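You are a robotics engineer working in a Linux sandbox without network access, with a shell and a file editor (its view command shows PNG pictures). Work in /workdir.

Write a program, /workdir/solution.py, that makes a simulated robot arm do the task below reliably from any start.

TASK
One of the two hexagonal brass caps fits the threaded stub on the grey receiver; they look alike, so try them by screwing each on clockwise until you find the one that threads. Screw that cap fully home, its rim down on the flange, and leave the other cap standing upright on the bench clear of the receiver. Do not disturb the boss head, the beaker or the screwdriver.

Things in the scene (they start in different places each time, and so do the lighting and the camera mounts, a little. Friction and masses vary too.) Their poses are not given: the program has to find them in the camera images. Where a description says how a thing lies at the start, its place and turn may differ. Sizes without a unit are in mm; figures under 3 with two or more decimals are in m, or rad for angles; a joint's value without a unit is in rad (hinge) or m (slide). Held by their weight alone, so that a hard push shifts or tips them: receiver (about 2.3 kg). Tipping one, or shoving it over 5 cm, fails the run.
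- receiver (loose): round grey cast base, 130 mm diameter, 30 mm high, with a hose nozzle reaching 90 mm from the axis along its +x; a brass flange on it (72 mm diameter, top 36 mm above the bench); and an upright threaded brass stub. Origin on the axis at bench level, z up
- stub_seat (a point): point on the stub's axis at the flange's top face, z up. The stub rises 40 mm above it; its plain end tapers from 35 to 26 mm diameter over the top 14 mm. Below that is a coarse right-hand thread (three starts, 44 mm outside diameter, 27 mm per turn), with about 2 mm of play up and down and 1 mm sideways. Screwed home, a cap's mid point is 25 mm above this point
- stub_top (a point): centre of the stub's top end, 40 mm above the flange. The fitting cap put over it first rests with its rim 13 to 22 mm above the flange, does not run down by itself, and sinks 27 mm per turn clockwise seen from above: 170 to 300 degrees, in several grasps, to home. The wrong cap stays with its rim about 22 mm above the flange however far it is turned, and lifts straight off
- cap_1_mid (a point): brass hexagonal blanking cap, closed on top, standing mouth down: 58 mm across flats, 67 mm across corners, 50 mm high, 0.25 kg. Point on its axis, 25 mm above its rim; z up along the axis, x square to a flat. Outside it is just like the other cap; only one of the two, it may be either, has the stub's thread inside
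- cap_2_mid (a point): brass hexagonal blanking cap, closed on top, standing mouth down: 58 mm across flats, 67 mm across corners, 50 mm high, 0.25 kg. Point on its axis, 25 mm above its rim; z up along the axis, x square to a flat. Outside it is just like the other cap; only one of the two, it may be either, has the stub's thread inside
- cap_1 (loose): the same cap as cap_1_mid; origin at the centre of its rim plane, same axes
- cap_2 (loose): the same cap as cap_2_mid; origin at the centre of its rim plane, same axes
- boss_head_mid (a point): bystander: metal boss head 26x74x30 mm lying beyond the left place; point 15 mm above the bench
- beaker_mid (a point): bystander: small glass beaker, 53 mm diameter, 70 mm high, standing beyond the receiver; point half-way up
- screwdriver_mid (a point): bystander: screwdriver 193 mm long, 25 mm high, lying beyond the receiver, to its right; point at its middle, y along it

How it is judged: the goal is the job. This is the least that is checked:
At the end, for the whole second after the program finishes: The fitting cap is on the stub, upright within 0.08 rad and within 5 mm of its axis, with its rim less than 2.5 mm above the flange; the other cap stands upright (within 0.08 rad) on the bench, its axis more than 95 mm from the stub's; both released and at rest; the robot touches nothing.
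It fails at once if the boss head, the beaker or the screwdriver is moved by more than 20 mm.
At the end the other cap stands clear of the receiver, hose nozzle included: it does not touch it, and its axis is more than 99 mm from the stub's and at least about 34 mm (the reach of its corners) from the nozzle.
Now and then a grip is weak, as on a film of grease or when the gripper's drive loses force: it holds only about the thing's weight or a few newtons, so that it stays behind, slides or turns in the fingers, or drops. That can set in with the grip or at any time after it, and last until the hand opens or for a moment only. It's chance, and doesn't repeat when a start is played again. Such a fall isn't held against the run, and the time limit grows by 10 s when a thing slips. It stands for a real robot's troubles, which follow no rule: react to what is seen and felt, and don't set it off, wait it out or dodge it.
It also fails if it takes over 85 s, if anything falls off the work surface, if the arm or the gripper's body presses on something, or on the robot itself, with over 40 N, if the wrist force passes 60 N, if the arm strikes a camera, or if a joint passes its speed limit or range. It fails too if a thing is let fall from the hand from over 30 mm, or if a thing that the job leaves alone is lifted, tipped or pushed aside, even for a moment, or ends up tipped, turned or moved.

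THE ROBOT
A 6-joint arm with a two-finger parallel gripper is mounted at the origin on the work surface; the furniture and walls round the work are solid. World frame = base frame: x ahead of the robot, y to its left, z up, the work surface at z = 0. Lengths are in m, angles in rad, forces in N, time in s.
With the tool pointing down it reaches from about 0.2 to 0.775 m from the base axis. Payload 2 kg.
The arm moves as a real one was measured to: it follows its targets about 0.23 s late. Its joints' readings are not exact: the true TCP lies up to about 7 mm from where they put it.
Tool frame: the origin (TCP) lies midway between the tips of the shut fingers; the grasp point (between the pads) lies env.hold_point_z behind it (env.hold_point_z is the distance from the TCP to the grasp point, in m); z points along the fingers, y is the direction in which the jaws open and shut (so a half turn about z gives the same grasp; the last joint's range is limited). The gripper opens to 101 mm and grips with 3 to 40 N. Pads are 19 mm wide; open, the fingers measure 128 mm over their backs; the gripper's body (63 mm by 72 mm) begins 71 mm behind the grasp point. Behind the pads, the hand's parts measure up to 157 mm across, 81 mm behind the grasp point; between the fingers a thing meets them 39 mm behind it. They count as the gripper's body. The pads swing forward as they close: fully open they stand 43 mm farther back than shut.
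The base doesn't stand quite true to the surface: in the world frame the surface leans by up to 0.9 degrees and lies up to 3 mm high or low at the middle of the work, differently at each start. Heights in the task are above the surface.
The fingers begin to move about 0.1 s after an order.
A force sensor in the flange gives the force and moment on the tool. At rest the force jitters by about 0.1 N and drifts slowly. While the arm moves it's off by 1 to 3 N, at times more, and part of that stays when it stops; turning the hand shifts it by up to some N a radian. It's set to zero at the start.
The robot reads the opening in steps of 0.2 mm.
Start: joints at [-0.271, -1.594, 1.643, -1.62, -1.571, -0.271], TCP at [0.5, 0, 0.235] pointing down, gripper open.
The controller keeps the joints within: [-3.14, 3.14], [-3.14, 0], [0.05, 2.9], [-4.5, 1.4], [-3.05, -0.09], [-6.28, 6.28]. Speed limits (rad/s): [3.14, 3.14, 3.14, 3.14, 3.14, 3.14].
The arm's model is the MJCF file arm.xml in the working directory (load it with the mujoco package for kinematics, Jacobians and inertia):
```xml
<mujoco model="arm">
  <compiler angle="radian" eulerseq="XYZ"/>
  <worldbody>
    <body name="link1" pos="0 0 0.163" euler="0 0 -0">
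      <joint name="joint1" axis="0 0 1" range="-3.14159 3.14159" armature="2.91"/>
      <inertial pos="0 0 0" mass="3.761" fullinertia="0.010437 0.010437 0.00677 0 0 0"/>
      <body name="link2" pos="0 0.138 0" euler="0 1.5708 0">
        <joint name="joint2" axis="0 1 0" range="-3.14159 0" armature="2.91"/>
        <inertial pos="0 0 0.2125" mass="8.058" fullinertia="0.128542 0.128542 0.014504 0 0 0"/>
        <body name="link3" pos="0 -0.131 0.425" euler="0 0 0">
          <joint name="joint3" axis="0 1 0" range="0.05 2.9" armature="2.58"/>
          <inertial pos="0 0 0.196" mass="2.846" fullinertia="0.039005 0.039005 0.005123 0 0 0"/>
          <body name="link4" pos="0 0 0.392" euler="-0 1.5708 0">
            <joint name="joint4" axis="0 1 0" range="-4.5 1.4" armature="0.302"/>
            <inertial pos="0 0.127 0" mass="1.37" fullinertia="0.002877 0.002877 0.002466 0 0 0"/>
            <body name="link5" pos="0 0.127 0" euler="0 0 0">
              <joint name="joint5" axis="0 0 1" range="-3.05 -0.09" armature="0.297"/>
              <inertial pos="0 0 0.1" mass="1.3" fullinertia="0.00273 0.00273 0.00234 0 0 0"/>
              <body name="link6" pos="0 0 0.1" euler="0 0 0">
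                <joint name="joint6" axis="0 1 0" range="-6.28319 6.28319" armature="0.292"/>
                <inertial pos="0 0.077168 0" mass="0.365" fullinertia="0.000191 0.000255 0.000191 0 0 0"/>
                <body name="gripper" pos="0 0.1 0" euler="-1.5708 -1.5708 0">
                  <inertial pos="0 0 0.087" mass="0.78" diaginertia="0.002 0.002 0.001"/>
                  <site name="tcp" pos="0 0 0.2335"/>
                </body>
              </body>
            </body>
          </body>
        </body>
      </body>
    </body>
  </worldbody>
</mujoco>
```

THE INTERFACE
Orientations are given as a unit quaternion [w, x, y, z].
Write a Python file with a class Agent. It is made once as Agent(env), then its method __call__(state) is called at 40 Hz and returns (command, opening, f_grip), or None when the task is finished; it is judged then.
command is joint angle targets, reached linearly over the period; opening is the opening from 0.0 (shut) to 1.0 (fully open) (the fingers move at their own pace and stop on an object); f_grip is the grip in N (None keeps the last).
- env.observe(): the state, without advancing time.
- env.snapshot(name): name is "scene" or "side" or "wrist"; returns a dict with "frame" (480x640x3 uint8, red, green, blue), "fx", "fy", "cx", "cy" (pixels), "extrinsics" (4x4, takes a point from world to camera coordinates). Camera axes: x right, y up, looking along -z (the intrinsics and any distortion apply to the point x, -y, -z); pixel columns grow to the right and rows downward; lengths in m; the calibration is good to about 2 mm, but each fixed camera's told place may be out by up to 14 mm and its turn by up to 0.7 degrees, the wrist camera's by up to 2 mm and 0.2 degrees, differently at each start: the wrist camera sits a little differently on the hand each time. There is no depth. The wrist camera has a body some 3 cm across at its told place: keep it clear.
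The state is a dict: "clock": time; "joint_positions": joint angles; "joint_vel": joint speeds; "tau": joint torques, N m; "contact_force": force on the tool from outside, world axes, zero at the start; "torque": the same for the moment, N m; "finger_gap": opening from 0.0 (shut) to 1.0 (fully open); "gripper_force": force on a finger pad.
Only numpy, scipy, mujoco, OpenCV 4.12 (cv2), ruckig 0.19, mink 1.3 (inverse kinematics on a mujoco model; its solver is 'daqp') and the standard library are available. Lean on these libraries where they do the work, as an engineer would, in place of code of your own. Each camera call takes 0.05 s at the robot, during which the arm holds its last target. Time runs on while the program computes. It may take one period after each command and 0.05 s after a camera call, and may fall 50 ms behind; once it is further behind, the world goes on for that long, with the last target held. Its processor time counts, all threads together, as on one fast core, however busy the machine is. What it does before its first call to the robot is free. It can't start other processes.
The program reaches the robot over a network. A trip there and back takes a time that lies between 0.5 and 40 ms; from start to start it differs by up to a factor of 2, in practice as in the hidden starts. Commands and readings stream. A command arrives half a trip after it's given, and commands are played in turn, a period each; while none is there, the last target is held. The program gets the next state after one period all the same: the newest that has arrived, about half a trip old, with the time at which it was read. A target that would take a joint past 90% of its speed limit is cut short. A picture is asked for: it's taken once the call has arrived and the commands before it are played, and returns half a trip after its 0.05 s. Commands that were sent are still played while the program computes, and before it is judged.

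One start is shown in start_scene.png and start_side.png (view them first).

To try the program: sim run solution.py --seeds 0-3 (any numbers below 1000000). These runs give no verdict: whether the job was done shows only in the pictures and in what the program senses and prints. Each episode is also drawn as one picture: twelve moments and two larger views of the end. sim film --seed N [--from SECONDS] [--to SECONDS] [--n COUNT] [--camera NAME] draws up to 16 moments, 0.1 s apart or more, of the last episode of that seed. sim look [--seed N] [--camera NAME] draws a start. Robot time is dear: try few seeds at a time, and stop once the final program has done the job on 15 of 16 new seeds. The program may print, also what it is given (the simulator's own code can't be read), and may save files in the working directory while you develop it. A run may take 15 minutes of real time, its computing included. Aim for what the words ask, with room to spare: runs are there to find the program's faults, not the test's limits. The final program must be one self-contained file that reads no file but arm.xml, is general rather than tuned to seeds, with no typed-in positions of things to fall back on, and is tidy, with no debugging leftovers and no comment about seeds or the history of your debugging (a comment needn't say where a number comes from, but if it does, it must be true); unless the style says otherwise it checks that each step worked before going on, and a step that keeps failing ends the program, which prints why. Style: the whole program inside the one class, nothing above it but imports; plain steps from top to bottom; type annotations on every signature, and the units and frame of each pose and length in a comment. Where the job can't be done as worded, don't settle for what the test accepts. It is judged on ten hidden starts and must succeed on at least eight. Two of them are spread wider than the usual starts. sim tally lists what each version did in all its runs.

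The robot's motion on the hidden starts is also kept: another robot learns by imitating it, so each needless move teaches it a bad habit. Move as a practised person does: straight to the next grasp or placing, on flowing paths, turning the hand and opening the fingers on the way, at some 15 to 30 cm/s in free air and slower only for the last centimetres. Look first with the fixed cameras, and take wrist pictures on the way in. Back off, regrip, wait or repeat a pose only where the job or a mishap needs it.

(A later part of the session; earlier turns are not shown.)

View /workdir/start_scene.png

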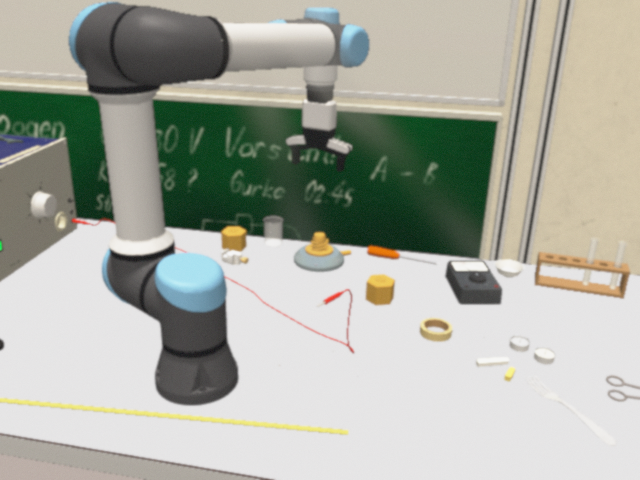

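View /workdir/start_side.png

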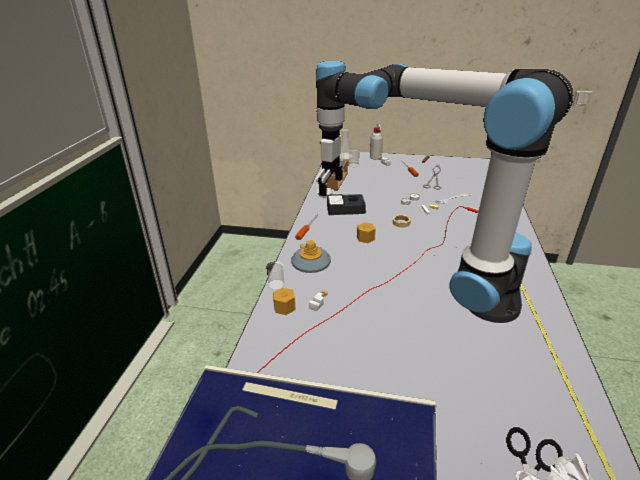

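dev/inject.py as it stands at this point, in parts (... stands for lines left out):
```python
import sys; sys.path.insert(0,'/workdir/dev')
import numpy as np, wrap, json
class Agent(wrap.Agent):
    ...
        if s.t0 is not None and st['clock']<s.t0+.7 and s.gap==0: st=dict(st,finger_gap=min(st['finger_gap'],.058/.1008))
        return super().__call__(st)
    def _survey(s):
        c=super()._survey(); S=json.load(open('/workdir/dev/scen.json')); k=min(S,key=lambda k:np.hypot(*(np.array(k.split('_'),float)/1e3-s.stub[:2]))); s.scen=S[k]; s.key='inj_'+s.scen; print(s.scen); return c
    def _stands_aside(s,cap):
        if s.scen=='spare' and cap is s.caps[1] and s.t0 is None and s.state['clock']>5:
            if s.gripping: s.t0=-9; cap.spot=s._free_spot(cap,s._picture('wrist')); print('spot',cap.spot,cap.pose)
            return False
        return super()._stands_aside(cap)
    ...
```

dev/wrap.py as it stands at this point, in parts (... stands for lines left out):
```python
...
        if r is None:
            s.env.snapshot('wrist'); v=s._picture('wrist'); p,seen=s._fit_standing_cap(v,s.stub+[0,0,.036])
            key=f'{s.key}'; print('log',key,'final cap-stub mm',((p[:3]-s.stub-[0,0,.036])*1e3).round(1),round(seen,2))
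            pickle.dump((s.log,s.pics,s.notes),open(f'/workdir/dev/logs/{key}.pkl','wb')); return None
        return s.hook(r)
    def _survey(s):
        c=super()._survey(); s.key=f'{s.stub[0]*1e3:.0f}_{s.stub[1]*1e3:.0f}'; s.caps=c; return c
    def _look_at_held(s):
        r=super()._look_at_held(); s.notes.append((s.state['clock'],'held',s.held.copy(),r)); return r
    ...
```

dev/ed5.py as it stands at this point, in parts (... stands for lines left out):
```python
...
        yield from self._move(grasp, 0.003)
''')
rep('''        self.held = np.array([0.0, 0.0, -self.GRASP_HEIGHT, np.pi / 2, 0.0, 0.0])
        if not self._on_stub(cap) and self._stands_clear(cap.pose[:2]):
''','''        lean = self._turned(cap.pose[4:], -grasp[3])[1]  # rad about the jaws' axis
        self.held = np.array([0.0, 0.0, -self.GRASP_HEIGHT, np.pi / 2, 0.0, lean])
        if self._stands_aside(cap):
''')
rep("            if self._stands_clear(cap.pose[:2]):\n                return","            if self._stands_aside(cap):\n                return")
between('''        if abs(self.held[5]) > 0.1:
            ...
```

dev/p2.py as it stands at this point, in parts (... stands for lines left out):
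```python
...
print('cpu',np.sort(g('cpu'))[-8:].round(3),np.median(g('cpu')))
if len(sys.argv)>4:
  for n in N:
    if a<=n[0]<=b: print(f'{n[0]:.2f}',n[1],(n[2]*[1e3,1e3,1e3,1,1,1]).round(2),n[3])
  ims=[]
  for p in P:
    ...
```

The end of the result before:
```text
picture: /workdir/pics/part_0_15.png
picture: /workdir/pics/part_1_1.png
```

View /workdir/pics/part_0_15.png

View /workdir/pics/part_1_1.png

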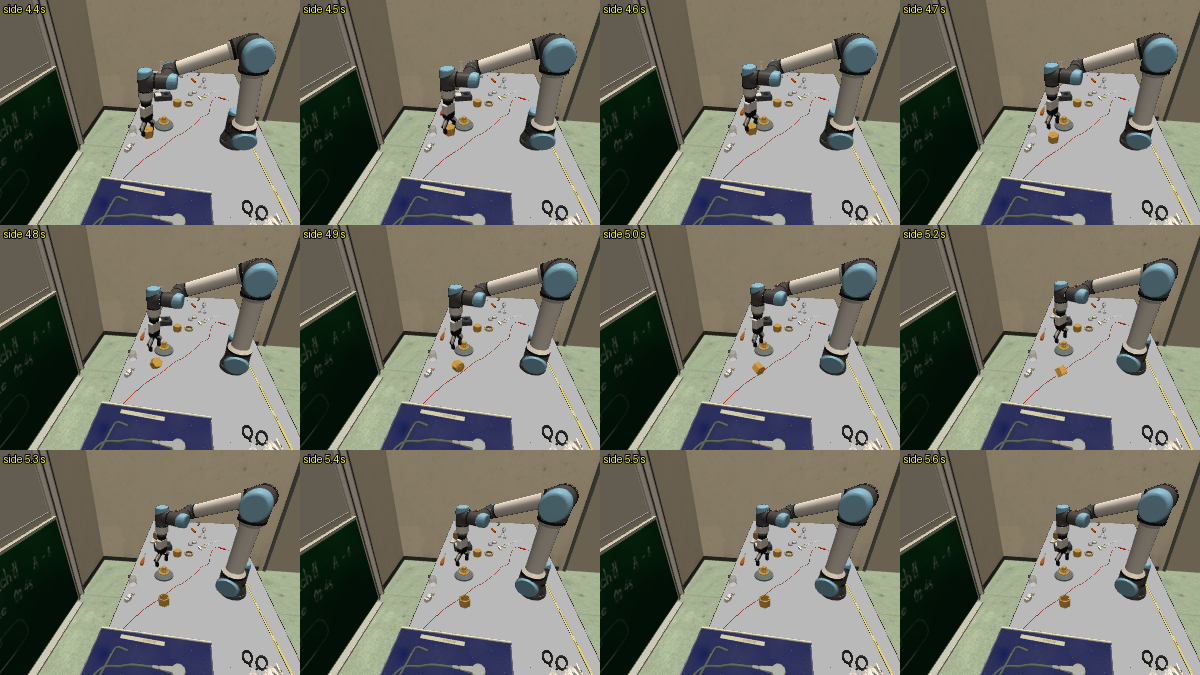

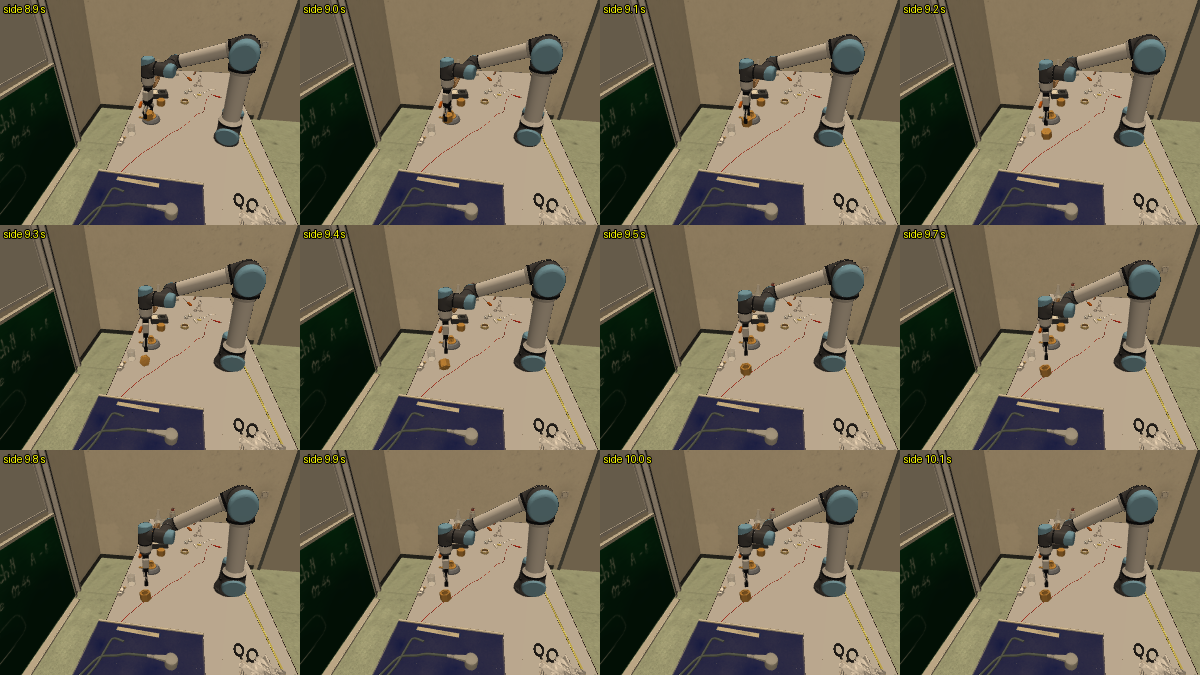

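```bash
cd /workdir; cp solution.py dev/solution_v1.py; cat > dev/ed8.py <<'E'
from ed import *
import ed
rep("from scipy.spatial import KDTree\n","from scipy.ndimage import distance_transform_edt\nfrom scipy.spatial import KDTree\n")
rep("from operator import itemgetter","from itertools import product\nfrom operator import itemgetter")
between('''    Hand pose: (x''','''    Every step is''','''    Hand pose: (x, y, z, yaw) of the TCP in the world frame, fingers pointing down. To right a
    fallen cap the hand is tilted from that pose, about the line through the pads.
    Hand frame: origin at the TCP, z up, turned by the yaw; the jaws move along its y.
    Cap pose: (x, y, z) of the rim's centre, the yaw of a flat's normal and the lean about y;
    in the world frame unless said otherwise.
    Corners: the twelve corners of a cap lying anyhow, the mouth's six first, in the world frame.
''')
rep("    GRIP = 22.0  # N\n","    WIDE_GAP = 0.088  # m between the pads, going round a cap's corners\n    GRIP = 20.0  # N\n")
rep("CARRY_MARGIN = 0.024","CARRY_MARGIN = 0.02")
between("    NEAR_HOME =","    class Mishap",'''    NEAR_HOME = 0.006  # m, measured rim height at which the flange may be met
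    OVERVIEW = (0.46, 0.0, 0.38, 0.0)  # hand pose from which the wrist camera sees most of the reach
    PIVOT = 0.024  # m, TCP to the point between the pads that holds a fallen cap's middle
    TILTS = (0.52, -0.87)  # rad, the hand tilted towards the wrist camera's side, and away
    TILT_YAW = -np.pi / 2  # rad, hand yaw at which the tilting wrist swings across, clear of the base
    TRIES = 5
    TIME_LIMIT = 85.0  # s

    # Reading pictures.
    SEEN = 0.55  # share of its outlines by which a cap is recognised
    SEEN_AGAIN = 0.4  # the same, where it is already known to be
    NORMAL_WEIGHT = 20.0  # pixels that a rad between two edges' normals counts for
    CELL = 0.004  # m, pitch of the map of the bench

''')
rep("    @dataclass\n","    @dataclass(eq=False)\n")
rep("        self.gap = self.OPEN_GAP  # m between the pads, commanded\n","        self.tilt = 0.0  # rad about the hand frame's y, commanded\n        self.gap = self.OPEN_GAP  # m between the pads, commanded\n")
rep("        self.held = np.zeros(6)  # cap pose in the hand frame\n        self.gripping = False\n","        self.caps: list[Agent.Cap] = []\n        self.held = np.zeros(5)  # cap pose in the hand frame\n        self.gripping = False  # the fingers hold a cap across its flats\n")
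between("        first, second = self._survey()","    def _try_on_stub",'''        self._survey()
        for cap in self.caps:
            if (yield from self._with_retries(self._try_on_stub, cap)):
                break
        else:
            yield from self._withdraw()
            raise self.GiveUp("neither cap threads on the stub")
        self.tallest = self.FLANGE_TOP + self.CAP_HEIGHT
        yield from self._with_retries(self._set_aside, self._other(cap))
        yield from self._withdraw()
        print("Done: the cap that threads is home, the other stands on the bench.")

    def _with_retries(self, step: Callable[[Cap], Steps], cap: Cap) -> Steps:
        """Runs a step on a cap; after a mishap, recovers the cap and starts the step anew."""
        trouble = ""
        for _ in range(self.TRIES):
            try:
                if trouble:
                    yield from self._recover(cap)
                return (yield from step(cap))
            except self.Mishap as mishap:
                trouble = str(mishap)
                print(f"Mishap at {self.state['clock']:.1f} s: {trouble}")
        yield from self._free_hand(cap)
        yield from self._withdraw()
        raise self.GiveUp(f"a step failed {self.TRIES} times, last because {trouble}")

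''')
rep("                yield from self._let_go()\n                return True","                yield from self._let_go(self.OPEN_GAP)\n                cap.pose[:3] = self.stub + [0.0, 0.0, self.FLANGE_TOP]\n                return True")
rep('''        in_line = cap.studied''','''        self.gap = self.OPEN_GAP
        in_line = cap.studied''')
between("        self.gap = 0.0\n","        if self._stands_aside(cap):\n            cap.spot = grasp",'''        yield from self._close(grasp, self.CAP_FLATS + 0.0012)
        self.gripping = True
        self.held = np.array([0.0, 0.0, -self.GRASP_HEIGHT, np.pi / 2, 0.0])
''')
rep("        self.idle_force = self.load[2] - self.CAP_WEIGHT\n\n","        self.idle_force = self.load[2] - self.CAP_WEIGHT\n")
ed.s=ed.s.replace("self._stands_aside(cap)","self._stands_clear(cap)").replace("self.held[5]","self.held[4]")
between("        yield from self._let_go()\n        cap.pose, seen =","    # ------------------------------------------------------------------ handling",'''        yield from self._let_go(self.OPEN_GAP)
        cap.pose, seen = self._fit_standing_cap(self._picture("wrist"), self._rim_at(cap.spot))
        if seen < 0.8:
            raise self.Mishap("the cap may not stand level where it was put")

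    # ------------------------------------------------------------------ after a mishap

    def _recover(self, cap: Cap) -> Steps:
        """Frees the hand, finds the cap again, and sees that it is upright on the stub or the bench."""
        yield from self._free_hand(cap)
        if self._seen_upright(cap, self._picture("wrist")):
            return
        overview = np.array(self.OVERVIEW)
        yield from self._go(overview)
        views = self._all_pictures()
        place = self._find_fallen(cap, views)  # m, world frame
        yield from self._go(np.r_[place, self.stub[2] + self.tallest + 0.05, 0.0])

        has_room = False
        for _ in range(self.TRIES):
            view = self._picture("wrist")
            if self._seen_upright(cap, view):
                return
            corners = self._fit_fallen_cap(cap, view)
            if corners is None:
                raise self.Mishap("the way the fallen cap lies cannot be made out")
            yaws = self._yaws_across_corners(corners)
            yaw = yaws[np.argmin(abs(yaws - self.TILT_YAW))]
            if has_room and abs(yaw - self.TILT_YAW) < 0.4 and self._axis(corners)[2] < 0.3:
                yield from self._turn_over(corners, yaw)
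            else:
                if not has_room:
                    cap.spot = np.r_[self._roomy_place(views["wrist"], corners), cap.spot[2], self.TILT_YAW]
                yield from self._shift_fallen(corners, self._roomiest_yaw(view, corners, yaws), cap.spot)
                has_room = True
            yield from self._settle()
        raise self.Mishap("the fallen cap would not stand up")

    def _free_hand(self, cap: Cap) -> Steps:
        """Puts down whatever the hand still holds up, then opens the fingers and comes to rest."""
        self.gripping = False
        try:
            if self.aloft and self._over_stub() and self._rim_height(self.hand) < self.FIRST_REST + 0.008:
                flange = self.stub[2] + self.FLANGE_TOP  # m, world frame
                yield from self._lower(self.target, flange + self.FIRST_REST, flange)
            elif self.aloft:
                yield from self._set_down(cap)
        except self.Mishap as mishap:
            print(f"While putting it down: {mishap}")
        yield from self._let_go(self.OPEN_GAP)
        yield from self._tilt_to(0.0, np.inf)
        yield from self._settle()

    def _shift_fallen(self, corners: np.ndarray, yaw: float, spot: np.ndarray) -> Steps:
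        """Picks up a fallen cap with the hand at `yaw` (rad) and lays it down at the hand pose `spot`."""
        grasp = np.r_[corners.mean(axis=0) - [0.0, 0.0, self.PIVOT], yaw]  # hand pose
        self.gap = self.WIDE_GAP
        top = max(self.stub[2] + self.tallest, corners[:, 2].max())  # m, world frame
        yield from self._cross(np.r_[grasp[:2], top + 0.004, yaw], 0.005)
        yield from self._move(grasp, 0.003)
        yield from self._close(grasp, 2 * self.CAP_CORNER + 0.008)
        self.held = np.array([0.0, 0.0, corners[:, 2].min() - grasp[2], 0.0, 0.0])
        self.aloft = True
        # It is lifted only as far as it must be if the way is short.
        near = np.hypot(*(spot - grasp)[:2]) < 0.02
        over = np.r_[spot[:2], grasp[2] + 0.03 if near else self._carry_height(), spot[3]]  # hand pose
        yield from self._cross(over, 0.005)
        bench = self._rim_at(spot)[2]  # m, world frame
        yield from self._lower(over, bench + 0.008, bench - 0.012)
        yield from self._let_go(self.WIDE_GAP)

    def _turn_over(self, corners: np.ndarray, yaw: float) -> Steps:
        """Gives a fallen cap a quarter turn towards upright: gripped with the hand tilted one way,
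        set down with it tilted the other way, it drops the last few degrees by itself."""
        middle = corners.mean(axis=0)  # m, world frame
        mouth_ahead = self._turned(self._axis(corners)[:2], -yaw)[0] < -0.5
        start, end = self.TILTS[::-1] if mouth_ahead else self.TILTS
        grasp = np.r_[middle - [0.0, 0.0, self.PIVOT], yaw]  # hand pose
        yield from self._move(grasp, 0.006)
        yield from self._tilt_to(start)
        yield from self._close(grasp, 2 * self.CAP_CORNER + 0.002)
        raised = grasp + [0.0, 0.0, 0.02, 0.0]  # hand pose
        yield from self._move(raised, 0.012, 25.0)
        yield from self._tilt_to(end)
        turn = Rotation.from_rotvec((end - start) * np.array([-np.sin(yaw), np.cos(yaw), 0.0]))
        self.held = np.array([0.0, 0.0, self.PIVOT + turn.apply(corners - middle)[:, 2].min(), 0.0, 0.0])
        bench = corners[:, 2].min()  # m, world frame
        yield from self._lower(raised, bench + 0.004, bench - 0.012)
        yield from self._let_go(self.WIDE_GAP)
        yield from self._tilt_to(0.0)

''')
between("    def _carry_to(","    def _withdraw",'''    def _carry_to(self, rim: np.ndarray, yaw: float) -> Steps:
        """Brings the held cap over `rim` (m, world frame) with the hand at `yaw` (rad), looking at it
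        once on the way; returns the hand pose there."""
        yield from self._cross(self._carry_pose(rim, yaw), self.ARRIVING)
        self._look_at_held()
        yield from self._cross(self._carry_pose(rim, yaw), self.ARRIVING)
        return self._carry_pose(rim, yaw)

    def _lower(self, over: np.ndarray, feel_from: float, feel_to: float) -> Steps:
        """Lowers the held cap from the hand pose `over` until something bears it, slowly between
        two heights of its rim (m, world frame)."""
        goal = np.r_[over[:2], feel_from - self.held[2], over[3]]  # hand pose
        readings = [self.load[2]]
        creeping = False
        while True:
            readings.append(self.load[2])
            self.idle_force = np.median(readings[-16:])
            if self.load[2] - self.idle_force > (3.0 if creeping else 6.0):
                break
            if creeping and self.hand[2] + self.held[2] < feel_to:
                self.aloft = False
                raise self.Mishap("nothing firm was felt under the cap")
            arrived = abs(self.target - goal)[:3].max() < 0.0005 and self.hand[2] < goal[2] + 0.004
            creeping = creeping or arrived
            if creeping:
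                self._place_target(self.target + self.PERIOD * np.r_[self._give_way(), -self.CREEP, 0.0])
            else:
                self._advance(goal)
            yield from self._tick(25.0)
        self._place_target(np.r_[self.target[:2], self.hand[2], self.target[3]])
        yield

    def _set_down(self, cap: Cap) -> Steps:
        """Brings the held cap to its spot on the bench and lowers it until the bench bears it."""
        rim = self._rim_at(cap.spot)
        over = yield from self._carry_to(rim, cap.spot[3])
        touch = rim[2] + self.CAP_CORNER * abs(self.held[4])  # m, world frame: rim z at first touch
        yield from self._lower(over, touch + 0.001, rim[2] - 0.008)
        if self.hand[2] + self.held[2] > touch + 0.008:
            raise self.Mishap("the cap met something above the bench")
        self.aloft = False

    def _close(self, grasp: np.ndarray, widest: float) -> Steps:
        """Closes the fingers at a hand pose until they hold a cap firmly, at most `widest` (m) apart."""
        self.gap = 0.0
        for _ in range(round(0.8 / self.PERIOD)):
            self._advance(grasp)
            yield
            if self._gap_error() < -0.0015:
                break
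            if self._grip_is_firm() and self.CAP_FLATS + self._gap_error() < widest:
                return
        raise self.Mishap("the fingers got no firm hold on the cap")

    def _let_go(self, gap: float) -> Steps:
        """Opens the fingers to `gap` (m), until they are clear of the cap."""
        self.gripping = self.aloft = False
        self.gap = gap
        for _ in range(round(1.5 / self.PERIOD)):
            self._brake()
            yield
            if self.state["finger_gap"] * self.FULL_GAP > gap - 0.008:
                return
        raise self.GiveUp("the fingers do not open")

''')
rep("        yield from self._carry_to(rest, yaw)\n","        over = yield from self._carry_to(rest, yaw)\n")
rep("self._lower(rest[2] + 0.002,","self._lower(over, rest[2] + 0.002,")
rep("spread = np.array([0.004, 0.002, 0.008, 0.02, 0.0, 0.02])","spread = np.array([0.004, 0.002, 0.008, 0.02, 0.02])")
rep('''    def _grasp_pose(self''','''    def _carry_pose(self, rim: np.ndarray, yaw: float) -> np.ndarray:
        """Hand pose, at `yaw` (rad), that carries the held cap over `rim` (m, world frame)."""
        return np.r_[rim[:2] - self._turned(self.held[:2], yaw), self._carry_height(), yaw]

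    def _rim_at(self, grasp: np.ndarray) -> np.ndarray:
        """Centre of the rim (m, world frame) of a cap gripped at a hand pose."""
        return grasp[:3] - [0.0, 0.0, self.GRASP_HEIGHT]

    def _grasp_pose(self''')
between("    def _stands_aside","    @staticmethod",'''    def _stands_clear(self, cap: Cap) -> bool:
        """Whether the cap is well clear of the receiver and its nozzle."""
        distance = np.hypot(*(cap.pose[:2] - self.stub[:2]))  # m
        if self.nozzle is None:
            return distance > self.NOZZLE_REACH + 0.04
        return distance > 0.108 and np.hypot(*(cap.pose[:2] - self.nozzle)) > 0.05

    def _other(self, cap: Cap) -> Cap:
        return self.caps[1 - self.caps.index(cap)]

''')
between("    def _cross(","    def _move(",'''    def _cross(self, goal: np.ndarray, within: float) -> Steps:
        """Heads for a hand pose, rising first if low, until the target is `within` (m) of it sideways."""
        while np.hypot(*(self.target - goal)[:2]) > within or abs(self.target[3] - goal[3]) > 10 * within:
            low = self.target[2] < min(goal[2], self.stub[2] + self.tallest + 0.05) - 0.02
            self._advance(np.r_[self.target[:2], goal[2], self.target[3]] if low else goal)
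            yield from self._tick(25.0 if low else 15.0)

''')
rep('''    def _settle(self)''','''    def _go(self, goal: np.ndarray) -> Steps:
        """Goes over the things on the bench to a hand pose, and slows enough for a sharp picture."""
        yield from self._cross(goal, self.ARRIVING)
        yield from self._move(goal, 0.003)

    def _tilt_to(self, tilt: float, force_limit: float = 25.0) -> Steps:
        """Tilts the hand smoothly about the line through its pads, to `tilt` (rad)."""
        start = self.tilt
        periods = round(np.sqrt(abs(tilt - start)) * 1.4 / self.PERIOD)
        for share in (1.0 - np.cos(np.linspace(0.0, np.pi, periods + 1)[1:])) / 2:
            self.tilt = start + share * (tilt - start)
            self._advance(np.array(self.path.target_position))
            yield from self._tick(force_limit)

    def _settle(self)''')
rep('''            self._place_target(self.hand)
            raise self.Mishap("the hand met something hard")''','''            self._place_target(self.hand + np.r_[0.002 * self.load / np.linalg.norm(self.load), 0.0])
            yield from self._settle()
            raise self.Mishap("the hand met something hard")''')
rep("        self.path.control_interface = ruckig.ControlInterface.Velocity\n        self._follow_path()\n","        self.path.control_interface = ruckig.ControlInterface.Velocity\n        self._follow_path()\n        self.path.target_position = self.target\n")
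rep("        self.path.current_position = pose\n","        self.path.current_position = self.path.target_position = pose\n")
between("        down = mink.SO3","        for _ in range(3):",'''        turn = mink.SO3.from_rpy_radians(np.pi, self.tilt, self.target[3])
        tcp = self.target[:3] + self.PIVOT * (turn.as_matrix()[:, 2] + [0.0, 0.0, 1.0])  # m, world frame
        self.tcp_task.set_target(mink.SE3.from_rotation_and_translation(turn, tcp))
''')
between("        tcp = self.measured.get_","        # Turning the hand shifts",'''        tool = self.measured.get_transform_frame_to_world("tcp", "site").as_matrix()
        position = tool[:3, 3] - self.PIVOT * (tool[:3, 2] + [0.0, 0.0, 1.0])  # m, world frame
        yaw = np.unwrap([joints[0] - joints[5], np.arctan2(tool[0, 1], -tool[1, 1])])[1]
        self.hand = np.r_[position, yaw]
''')
between("    def _survey(","    # ------------------------------------------------------------------ reading",'''    def _survey(self) -> None:
        """Finds the receiver and both caps, and puts the cap nearer the stub first."""
        views = self._all_pictures()
        wrist = views["wrist"]
        hand_to_world = np.eye(4)
        hand_to_world[:3, :3] = Rotation.from_euler("z", self.hand[3]).as_matrix()
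        hand_to_world[:3, 3] = self.hand[:3]
        self.mount = wrist["extrinsics"] @ hand_to_world

        stub = self._find_stub(wrist)
        if stub is None:
            raise self.GiveUp("the receiver is not to be seen")
        self.stub = stub
        self.nozzle = self._find_nozzle(wrist)

        caps: list[Agent.Cap] = []
        for pose in self._cap_sightings(views):
            apart = all(np.hypot(*(pose - cap.pose)[:2]) > 0.13 for cap in caps)
            if len(caps) < 2 and apart and np.hypot(*(pose[:2] - self.stub[:2])) > 0.075:
                caps.append(self.Cap(pose, np.r_[pose[:2], pose[2] + self.GRASP_HEIGHT, 0.0]))
        if len(caps) < 2:
            raise self.GiveUp(f"found {len(caps)} of the two caps")
        for cap in caps:
            self._study(cap, wrist)
            if not self._stands_clear(cap):
                cap.spot[:2] = self._roomy_place(wrist, self._cap_shape(cap.pose)[0])
        self.caps = [caps[i] for i in np.argsort([np.hypot(*(cap.pose[:2] - stub[:2])) for cap in caps])]

    def _find_stub(self, view: dict[str, Any]) -> np.ndarray | None:
        """Where (m, world frame) the stub's axis meets the bench, if a wrist picture shows the bare flange."""
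        fits = [self._fit(view, self._flange_shape, np.r_[body[:2], 0.0], np.full(3, 0.01))
                for body in self._brass_bodies(view, self.FLANGE_TOP)]
        foot, seen = max(fits, key=itemgetter(1), default=(None, 0.0))
        return foot if seen > 0.7 else None

    def _find_nozzle(self, view: dict[str, Any]) -> np.ndarray | None:
        """The nozzle's tip (x, y in m, world frame), if a wrist picture shows it beyond doubt."""
        rays = self._ring(1.0, 0.0, 120, 0.0)
        inner, outer = (self._pixels(view, view["brass"], self.stub + radius * rays + [0.0, 0.0, 0.018])
                        for radius in (0.072, 0.082))
        along = rays[(inner > 0) & (outer > 0), :2]
        if len(along) == 0 or np.linalg.norm(along.mean(axis=0)) < 0.98:
            return None
        return self.stub[:2] + self.NOZZLE_REACH * along.mean(axis=0)

    def _cap_sightings(self, views: dict[str, dict[str, Any]]) -> list[np.ndarray]:
        """Poses of what look like caps standing on the bench: those that the wrist camera
        recognises first, then the fixed cameras' rough ones, the bulkiest first."""
        middle = self.stub[2] + self.CAP_HEIGHT / 2  # m, world frame
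        fits = [self._fit_standing_cap(views["wrist"], np.r_[body[:2], self.stub[2]])
                for body in self._brass_bodies(views["wrist"], middle)]
        bodies = self._brass_bodies(views["scene"], middle) + self._brass_bodies(views["side"], middle)
        sure = [pose for pose, seen in sorted(fits, key=itemgetter(1), reverse=True) if seen > self.SEEN]
        rough = [np.r_[body[:2], self.stub[2], 0.0, 0.0] for body in sorted(bodies, key=itemgetter(2), reverse=True)]
        return sure + rough

    def _study(self, cap: Cap, view: dict[str, Any]) -> bool:
        """Updates a cap's pose and grasp from a wrist picture; False if it isn't seen there."""
        starts = [cap.pose[:3]]
        if not cap.studied:
            starts += [np.r_[body[:2], cap.pose[2]]
                       for body in self._brass_bodies(view, cap.pose[2] + self.CAP_HEIGHT / 2)
                       if np.hypot(*(body[:2] - cap.pose[:2])) < 0.1]
        pose, seen = max((self._fit_standing_cap(view, start) for start in starts), key=itemgetter(1))
        if seen < (self.SEEN_AGAIN if cap.studied else self.SEEN):
            return False
        cap.pose = pose
        self._choose_grasp(cap, view)
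        return True

    def _seen_upright(self, cap: Cap, view: dict[str, Any]) -> bool:
        """Whether a wrist picture shows the cap upright below the hand, on the stub's thread or level
        on the bench; if so, updates its pose and grasp."""
        rims = [self.stub + [0.0, 0.0, self.FLANGE_TOP + z] for z in (0.0, 0.011, self.FIRST_REST)]
        pose, seen = max((self._fit_standing_cap(view, rim) for rim in rims), key=itemgetter(1))
        if seen < self.SEEN or pose[2] > rims[-1][2] + 0.008 or np.hypot(*(pose[:2] - self.stub[:2])) > 0.02:
            corners = self._fit_fallen_cap(cap, view)
            if corners is None or self._axis(corners)[2] < np.cos(0.06):
                return False
            pose, seen = self._fit_standing_cap(view, corners[:6].mean(axis=0) - [0.0, 0.0, self.CAP_HEX_START])
            if seen < self.SEEN or pose[2] > self.stub[2] + 0.015:
                return False
        cap.pose, cap.studied = pose, False
        self._choose_grasp(cap, view)
        return True

    def _find_fallen(self, cap: Cap, views: dict[str, dict[str, Any]]) -> np.ndarray:
        """Roughly where (x, y in m, world frame) a lost cap is; notes if the receiver has been shifted."""
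        stub = self._find_stub(views["wrist"])
        if stub is not None and np.hypot(*(stub - self.stub)[:2]) > 0.005:
            self.stub[:2] = stub[:2]
        for camera, doubt in (("wrist", 0.045), ("side", 0.09), ("scene", 0.09)):  # m
            for body in self._brass_bodies(views[camera], self.stub[2] + self.CAP_HEIGHT / 2):
                if all(np.hypot(*(body[:2] - known[:2])) > doubt for known in (self.stub, self._other(cap).pose)):
                    return body[:2]
            if stub is None:
                return self.stub[:2]
        raise self.GiveUp("the fallen cap is nowhere within reach")

    def _choose_grasp(self, cap: Cap, view: dict[str, Any]) -> None:
        """Picks the flats to grip: on the stub for the turn that is left, on the bench for room."""
        yaws = (cap.pose[3] + np.pi / 2) % (np.pi / 3) + np.pi / 3 * np.arange(-7, 3)  # rad, hand
        if self._on_stub(cap):
            height = min(cap.pose[2] - self.stub[2] - self.FLANGE_TOP, self.FIRST_REST)  # m
            yaws = yaws[yaws > self._yaw_to_screw_from(0.0 if cap.wrong else height)]
            cap.hand_yaw = yaws[np.argmin(abs(yaws - self.target[3]))]
        else:
            chosen = cap.hand_yaw if cap.studied else None
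            cap.hand_yaw = self._roomiest_yaw(view, self._cap_shape(cap.pose)[0], yaws[abs(yaws) < 1.7], chosen)
        cap.studied = True

    def _yaws_across_corners(self, corners: np.ndarray) -> np.ndarray:
        """Hand yaws (rad) at which the pads meet two opposite corners of a cap that lie about level."""
        spans = corners[:6] - np.roll(corners[:6], 3, axis=0)  # m
        level = spans[abs(spans[:, 2]) < abs(spans[:, 2]).min() + 0.008]
        yaws = np.arctan2(-level[:, 0], level[:, 1])
        return np.where(yaws > np.pi / 2 + 0.1, yaws - 2 * np.pi, yaws)

    def _roomiest_yaw(self, view: dict[str, Any], corners: np.ndarray, yaws: np.ndarray,
                      chosen: float | None = None) -> float:
        """Of several hand yaws (rad), one that leaves the open fingers room round a cap and needs
        little turning. A yaw already `chosen` is given up only if it turns out to be tight."""
        cells, taken, _ = self._bench_map(view, corners, 0.1)
        offsets = cells[taken] - corners[:, :2].mean(axis=0)  # m
        room = np.zeros(len(yaws))  # m
        for i, yaw in enumerate(yaws):
            local = abs(self._turned(offsets, -yaw))
            beyond_finger = np.maximum(local[local[:, 1] > 0.02] - [0.012, 0.056], 0.0)
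            room[i] = np.linalg.norm(beyond_finger, axis=1).min(initial=1.0)
        if chosen is None:
            return yaws[np.argmax(np.minimum(room, 0.02) - 0.008 * abs(yaws - self.target[3]))]
        return yaws[np.argmax(np.minimum(room, 0.004) - 0.002 * abs(yaws - chosen))]

    def _roomy_place(self, view: dict[str, Any], corners: np.ndarray) -> np.ndarray:
        """The bare place (x, y in m, world frame) nearest a cap that has room for the hand to tilt."""
        cells, taken, bare = self._bench_map(view, corners, 0.32)
        room = distance_transform_edt(~taken, sampling=(self.CELL, 0.6 * self.CELL))  # m; more is needed along y
        footing = distance_transform_edt(bare, sampling=self.CELL)  # m
        way = np.linalg.norm(cells - corners[:, :2].mean(axis=0), axis=2)  # m
        merit = 10 * np.minimum(room, 0.085) + 30 * np.minimum(footing, 0.055) - way
        in_reach = abs(np.linalg.norm(cells, axis=2) - 0.45) < 0.13
        merit[~in_reach | (np.linalg.norm(cells - self.stub[:2], axis=2) < self.NOZZLE_REACH + 0.06)] = -np.inf
        return cells.reshape(-1, 2)[np.argmax(merit)]

''')
between("    def _fit_standing_cap","    def _fit(",'''    def _fit_standing_cap(self, view: dict[str, Any], rim: np.ndarray) -> tuple[np.ndarray, float]:
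        """Fits a cap standing near `rim` (m, world frame) at any yaw; returns as `_fit` does."""
        spread = np.array([0.01, 0.01, 0.006, 0.2, 0.0])  # m, rad
        fits = [self._fit(view, self._cap_shape, np.r_[rim, yaw, 0.0], spread) for yaw in (0.0, np.pi / 6)]
        return max(fits, key=itemgetter(1))

    def _fit_fallen_cap(self, cap: Cap, view: dict[str, Any]) -> np.ndarray | None:
        """Corners of the cap lying anyhow below the hand in a wrist picture, if it is made out."""
        if cap not in view.setdefault("fallen", {}):
            attitudes = [(0, 0, 0), (0, 0, 30), *product(range(0, 180, 30), [90], [0]),
                         *product(range(0, 360, 45), [40], [0, 30])]  # degrees: heading, lean, spin
            turns = Rotation.from_euler("ZYZ", attitudes, degrees=True).as_rotvec()
            middles = [np.r_[body[:2], z] for z in self.stub[2] + np.array([0.027, 0.06])
                       for body in self._brass_bodies(view, z)
                       if np.hypot(*(body[:2] - self.hand[:2])) < 0.09
                       and np.hypot(*(body[:2] - self._other(cap).pose[:2])) > 0.04]  # m, world frame
            spread = np.repeat([0.01, 0.3], 3)  # m, rad
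            fits = [self._fit(view, self._fallen_shape, np.r_[middle, turn], spread)
                    for middle, turn in product(middles, turns)]
            pose, seen = max(fits, key=itemgetter(1), default=(None, 0.0))
            view["fallen"][cap] = self._mouth_first(view, self._fallen_shape(pose)[0]) if seen > self.SEEN else None
        return view["fallen"][cap]

    def _mouth_first(self, view: dict[str, Any], corners: np.ndarray) -> np.ndarray:
        """Orders a cap's corners by the look of the end that faces the camera: the top is plain,
        while the mouth shows light and shade."""
        camera = np.linalg.inv(view["extrinsics"])[:3, 3]  # m, world frame
        if self._axis(corners) @ (camera - corners.mean(axis=0)) < 0.0:
            corners = np.roll(corners, 6, axis=0)
        centre = corners[6:].mean(axis=0)
        spokes = np.vstack([corners[6:], (corners[6:] + np.roll(corners[6:], 1, axis=0)) / 2]) - centre
        points = centre + np.vstack([share * spokes for share in np.linspace(0.15, 0.85, 8)])
        shades = self._pixels(view, view["frame"][..., 0], points).astype(float)
        plain = np.mean(abs(shades / np.median(shades) - 1.0) > 0.2) < 0.12
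        return corners if plain else np.roll(corners, 6, axis=0)

''')
between("    def _bench_map","        frame = cv2.Gauss",'''    def _bench_map(self, view: dict[str, Any], corners: np.ndarray, reach: float) -> tuple[np.ndarray, ...]:
        """A square grid out to `reach` (m) round a cap, from a wrist picture: the cells' (x, y) in m,
        world frame; whether something else stands there; whether bare bench is seen there."""
''')
rep("self._project(view, self._cap_shape(cap.pose)[0]).round()","self._project(view, corners).round()")
between("        line = np.linspace(-reach","        taken = (self",'''        line = np.arange(-reach, reach, self.CELL)
        cells = corners[:, :2].mean(axis=0) + np.stack(np.meshgrid(line, line, indexing="ij"), axis=-1)
        foot, waist = (np.dstack([cells, np.full(cells.shape[:2], self.stub[2] + z)]) for z in (0.003, 0.02))
''')
rep("        lean, _ = cv2.Rodrigues(np.array([pose[4], pose[5], 0.0]))\n","        lean, _ = cv2.Rodrigues(np.array([0.0, pose[4], 0.0]))\n")
rep('''    def _flange_shape''','''    def _fallen_shape(self, pose: np.ndarray) -> list[np.ndarray]:
        """Corners of a cap given by its middle (m) and rotation vector (rad) in the world frame."""
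        half = (self.CAP_HEIGHT - self.CAP_HEX_START) / 2  # m
        corners = np.vstack([self._ring(self.CAP_CORNER, z, 6, np.pi / 6) for z in (-half, half)])
        return [corners @ cv2.Rodrigues(pose[3:])[0].T + pose[:3]]

    def _flange_shape''')
rep('''    @staticmethod
    def _ring''','''    @staticmethod
    def _axis(corners: np.ndarray) -> np.ndarray:
        """Unit vector (world frame) from a cap's mouth to its top."""
        return (corners[6] - corners[0]) / np.linalg.norm(corners[6] - corners[0])

    @staticmethod
    def _ring''')
rep('''        return cv2.remap(image, where[None], None, cv2.INTER_NEAREST)[0]''','''        return cv2.remap(image, where.reshape(len(where), -1, 2), None, cv2.INTER_NEAREST).reshape(where.shape[:-1])''')
save()
E
cd dev; python ed8.py; cd ..
python - <<'E'
import re
s=open('/workdir/dev/wrap.py').read()
s=s.replace("c=super()._survey();","super()._survey();").replace(" s.caps=c; return c","").replace("s.held[5]","s.held[4]")
s+='''    def _fit_fallen_cap(s,cap,view):
        new=cap not in view.get('fallen',{}); t=time.process_time(); c=super()._fit_fallen_cap(cap,view)
        if new: print(f"  fallen t={s.state['clock']:.1f} cpu {time.process_time()-t:.2f}",None if c is None else (c.mean(0).round(3),s._axis(c).round(2)))
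        return c
    def _roomy_place(s,v,c):
        r=super()._roomy_place(v,c); print('  place',r.round(3)); return r
'''
open('/workdir/dev/wrap.py','w').write(s)
s=open('/workdir/dev/inject.py').read()
s=s.replace("c=super()._survey();","super()._survey();").replace("; return c\n","\n").replace("_stands_aside","_stands_clear").replace("cap.spot=s._free_spot(cap,s._picture('wrist'));","cap.spot[:2]=s._roomy_place(s.v0,s._cap_shape(cap.pose)[0]);").replace("print(s.scen)","print(s.scen); s.v0=s._picture('wrist')")
open('/workdir/dev/inject.py','w').write(s)
s=open('/workdir/dev/p2.py').read().replace("[1e3,1e3,1e3,1,1,1]","[1e3,1e3,1e3,1,1]"); open('/workdir/dev/p2.py','w').write(s)
E
cat > dev/off6.py <<'E'
from off import *
def load(key):
    L,P,N=pickle.load(open(f'dev/logs/{key}.pkl','rb')); a=mk({'state':L[0],**{p['name']:p for p in P[:3]}}); a._survey(); return a,L,P
if __name__=='__main__':
  for key in sys.argv[1:]:
    a,L,P=load(key); print(key,a.stub,[(c.pose,c.hand_yaw) for c in a.caps])
    for p in P[3:]:
      if p['tag'].startswith(('recover','grasp/move')) and p['name']=='wrist':
        a.env.d={'wrist':p}; v=a._picture('wrist'); a.hand[:3]=(np.linalg.inv(p['extrinsics'])@a.mount)[:3,3]; t=time.process_time()
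        cap=a.caps[0]; c=a._fit_fallen_cap(cap,v); t=time.process_time()-t
        print(p['tag'],p['t'],f'{t:.2f}',None if c is None else (c.mean(0),a._axis(c),a._yaws_across_corners(c).round(2)),a._seen_upright(cap,v))
E
python dev/off6.py inj_bench inj_back inj_stub inj_spare
python - <<'E'
import sys; sys.path.insert(0,'/workdir/dev')
from off6 import *
a,L,P=load('inj_bench')
for x in (0.33,0.45,0.56):
  for y in (-0.3,0,0.3):
    a.commanded.update(L[0]['joint_positions']); a.tilt=0; Q=[]
    for u in np.linspace(0,1,30): a.target=np.array([.5,0,.235,0])*(1-u)+u*np.array([x,y,.005,-np.pi/2]); q=a._joint_targets()
    for t in np.r_[np.linspace(0,.52,20),np.linspace(.52,-.87,66)]: a.tilt=t; Q.append(a._joint_targets().copy())
    a._sense(dict(L[0],joint_positions=Q[-1])); Q=np.array(Q); print(x,y,Q[19].round(2),Q[-1].round(2),(abs(np.diff(Q[20:],axis=0)).max()*40*1.57).round(2),(a.hand-a.target).round(4))
E
```

```text
inj_bench [ 0.4494  0.0018 -0.0016] [(array([ 0.4559,  0.2961, -0.0002,  0.0619,  0.    ]), np.float64(-0.4616904915429778)), (array([ 0.4488, -0.2955, -0.004 ,  0.5511,  0.    ]), np.float64(0.02746325335630173))]
grasp/move 2.4167 0.13 (array([0.4571, 0.2981, 0.0275]), array([-0.0272, -0.0235,  0.9994]), array([-4.15, -3.1 , -2.05, -1.01,  0.04,  1.09])) True
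recover/settle 5.5833 0.15 None False
grasp/move 7.675 0.15 (array([0.3472, 0.2636, 0.0295]), array([ 0.0103,  0.0227, -0.9997]), array([-0.55,  0.5 ,  1.54, -3.69, -2.65, -1.6 ])) False
recover/settle 11.1083 0.08 (array([0.4504, 0.0024, 0.1036]), array([ 0.0083,  0.0044, -1.    ]), array([-0.54,  0.5 ,  1.55, -3.68, -2.64, -1.59])) False
grasp/move 14.75 0.16 (array([0.4501, 0.0024, 0.1035]), array([ 0.0087,  0.0061, -0.9999]), array([-0.55,  0.49,  1.54, -3.7 , -2.65, -1.6 ])) False
recover/settle 16.1167 0.08 (array([0.4509, 0.0038, 0.1036]), array([ 0.0011,  0.0062, -1.    ]), array([-0.63,  0.42,  1.47, -3.77, -2.72, -1.67])) False
recover/settle 16.1167 0.08 (array([0.4509, 0.0038, 0.1036]), array([ 0.0054,  0.0055, -1.    ]), array([-3.77, -2.72, -1.67, -0.63,  0.42,  1.47])) False
recover/settle 17.7 0.08 (array([0.4514, 0.0051, 0.1036]), array([ 0.0022,  0.006 , -1.    ]), array([-0.66,  0.39,  1.44, -3.8 , -2.75, -1.7 ])) False
recover/settle 17.7 0.08 (array([0.4514, 0.0051, 0.1037]), array([ 0.0022,  0.0066, -1.    ]), array([-0.66,  0.39,  1.44, -3.8 , -2.75, -1.71])) False
recover/settle 18.9333 0.08 (array([0.4519, 0.0063, 0.1036]), array([ 0.0051,  0.0053, -1.    ]), array([-3.79, -2.74, -1.69, -0.65,  0.4 ,  1.45])) False
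inj_back [ 0.5203 -0.006   0.0019] [(array([ 0.4639,  0.2034, -0.    , -0.0274,  0.    ]), np.float64(0.4962237727300429)), (array([ 0.5329, -0.2337,  0.0015, -0.1824,  0.    ]), np.float64(0.34116589458905144))]
grasp/move 2.0917 0.16 (array([0.4639, 0.2048, 0.0273]), array([0.0044, 0.0027, 1.    ]), array([-1.08, -0.03,  1.02, -4.22, -3.17, -2.12])) True
recover/settle 10.1 0.00 None False
grasp/move 11.7917 0.16 (array([0.4289, 0.292 , 0.0359]), array([-0.1671,  0.0737, -0.9832]), array([-1.28, -0.24, -4.42, -3.38])) False
recover/settle 13.2583 0.16 (array([0.4303, 0.2972, 0.036 ]), array([-0.1745,  0.0761, -0.9817]), array([-0.29, -3.43])) False
recover/settle 13.2583 0.16 (array([0.4303, 0.2972, 0.0359]), array([-0.1745,  0.076 , -0.9817]), array([-0.29, -3.43])) False
recover/settle 15.15 0.16 (array([0.4316, 0.3021, 0.0361]), array([-0.1843,  0.0785, -0.9797]), array([-0.34, -3.48])) False
recover/settle 15.15 0.16 (array([0.4316, 0.3021, 0.0361]), array([-0.1838,  0.0779, -0.9799]), array([-0.34, -3.48])) False
recover/settle 17.0333 0.15 (array([0.4332, 0.3068, 0.0361]), array([-0.1894,  0.0813, -0.9785]), array([-0.4 , -3.54])) False
recover/settle 17.0333 0.16 (array([0.4332, 0.3068, 0.0361]), array([-0.1899,  0.0811, -0.9784]), array([-0.4 , -3.54])) False
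recover/settle 18.9167 0.16 (array([0.4351, 0.3112, 0.0362]), array([-0.1913,  0.0817, -0.9781]), array([-0.45, -3.59])) False
inj_stub [ 0.5181 -0.0085  0.0031] [(array([0.4801, 0.1443, 0.0027, 0.314 , 0.    ]), np.float64(-0.20963710564885774)), (array([ 0.4881, -0.2537,  0.0012,  0.0022,  0.    ]), np.float64(-0.5213732187364655))]
grasp/move 1.8583 0.15 (array([0.4802, 0.1462, 0.0298]), array([-0.0106, -0.0062,  0.9999]), array([-0.73,  0.32,  1.36, -3.87, -2.83, -1.78])) True
recover/settle 5.3 0.16 (array([ 0.5171, -0.0081,  0.0838]), array([-0.0156, -0.0119,  0.9998]), array([-4.17, -3.13, -2.08, -1.03,  0.01,  1.06])) True
grasp/move 5.8917 0.17 (array([ 0.517 , -0.0088,  0.0821]), array([-0.0082, -0.0141,  0.9999]), array([-1.41, -0.37,  0.68, -4.56, -3.51, -2.46])) True
recover/settle 7.2583 0.16 (array([ 0.5181, -0.0086,  0.0806]), array([-0.0132, -0.0028,  0.9999]), array([ 1.35, -3.88, -2.83, -1.79, -0.74,  0.31])) True
grasp/move 7.825 0.15 (array([ 0.5181, -0.0083,  0.0806]), array([-0.0058, -0.0034,  1.    ]), array([-0.74,  0.31,  1.36, -3.88, -2.83, -1.79])) True
inj_spare [ 0.5229 -0.0752  0.0033] [(array([ 0.4714, -0.307 ,  0.0033,  0.    ,  0.    ]), 0.0), (array([0.4663, 0.2452, 0.0031, 0.2193, 0.    ]), np.float64(-0.3043267023392784))]
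grasp/move 2.55 0.15 (array([ 0.4785, -0.301 ,  0.0273]), array([-0.0036, -0.0033,  1.    ]), array([-0.85,  0.2 ,  1.24, -3.99, -2.95, -1.9 ])) True
grasp/move 15.2667 0.00 None False
recover/settle 17.1 0.00 None False
0.33 -0.3 [-1.18 -1.25  1.85 -1.69 -1.38  0.34] [-0.6  -1.2   2.59 -3.55 -2.25  0.76] 2.52 [-0.  0.  0.  0.]
0.33 0 [-0.81 -1.71  2.39 -1.86 -1.22  0.69] [ 0.29 -1.42  2.38 -2.22 -2.39  2.  ] 1.52 [-0.  0.  0.  0.]
0.33 0.3 [ 0.04 -1.63  2.47 -2.43 -1.05  1.61] [ 0.81 -1.02  1.65 -1.49 -2.13  2.59] 1.48 [0. 0. 0. 0.]
0.45 -0.3 [-1.   -1.09  1.62 -1.65 -1.3   0.51] [-0.44 -1.11  2.27 -3.2  -2.33  0.94] 1.74 [-0.  0.  0.  0.]
0.45 0 [-0.61 -1.42  2.13 -1.96 -1.15  0.89] [ 0.22 -1.21  2.11 -2.22 -2.41  1.9 ] 1.36 [-0.  0.  0.  0.]
0.45 0.3 [ 0.03 -1.37  2.18 -2.4  -1.05  1.6 ] [ 0.68 -0.88  1.42 -1.47 -2.21  2.47] 1.57 [-0.  0. -0.  0.]
0.56 -0.3 [-0.87 -0.91  1.34 -1.58 -1.24  0.63] [-0.35 -0.98  1.96 -2.94 -2.37  1.05] 1.5 [-0. -0.  0.  0.]
0.56 0 [-0.5  -1.2   1.84 -1.94 -1.12  1.01] [ 0.18 -1.03  1.82 -2.15 -2.42  1.84] 1.36 [0. 0. 0. 0.]
0.56 0.3 [ 0.02 -1.17  1.88 -2.3  -1.05  1.6 ] [ 0.59 -0.71  1.13 -1.4  -2.26  2.38] 1.65 [0. 0. 0. 0.]
```

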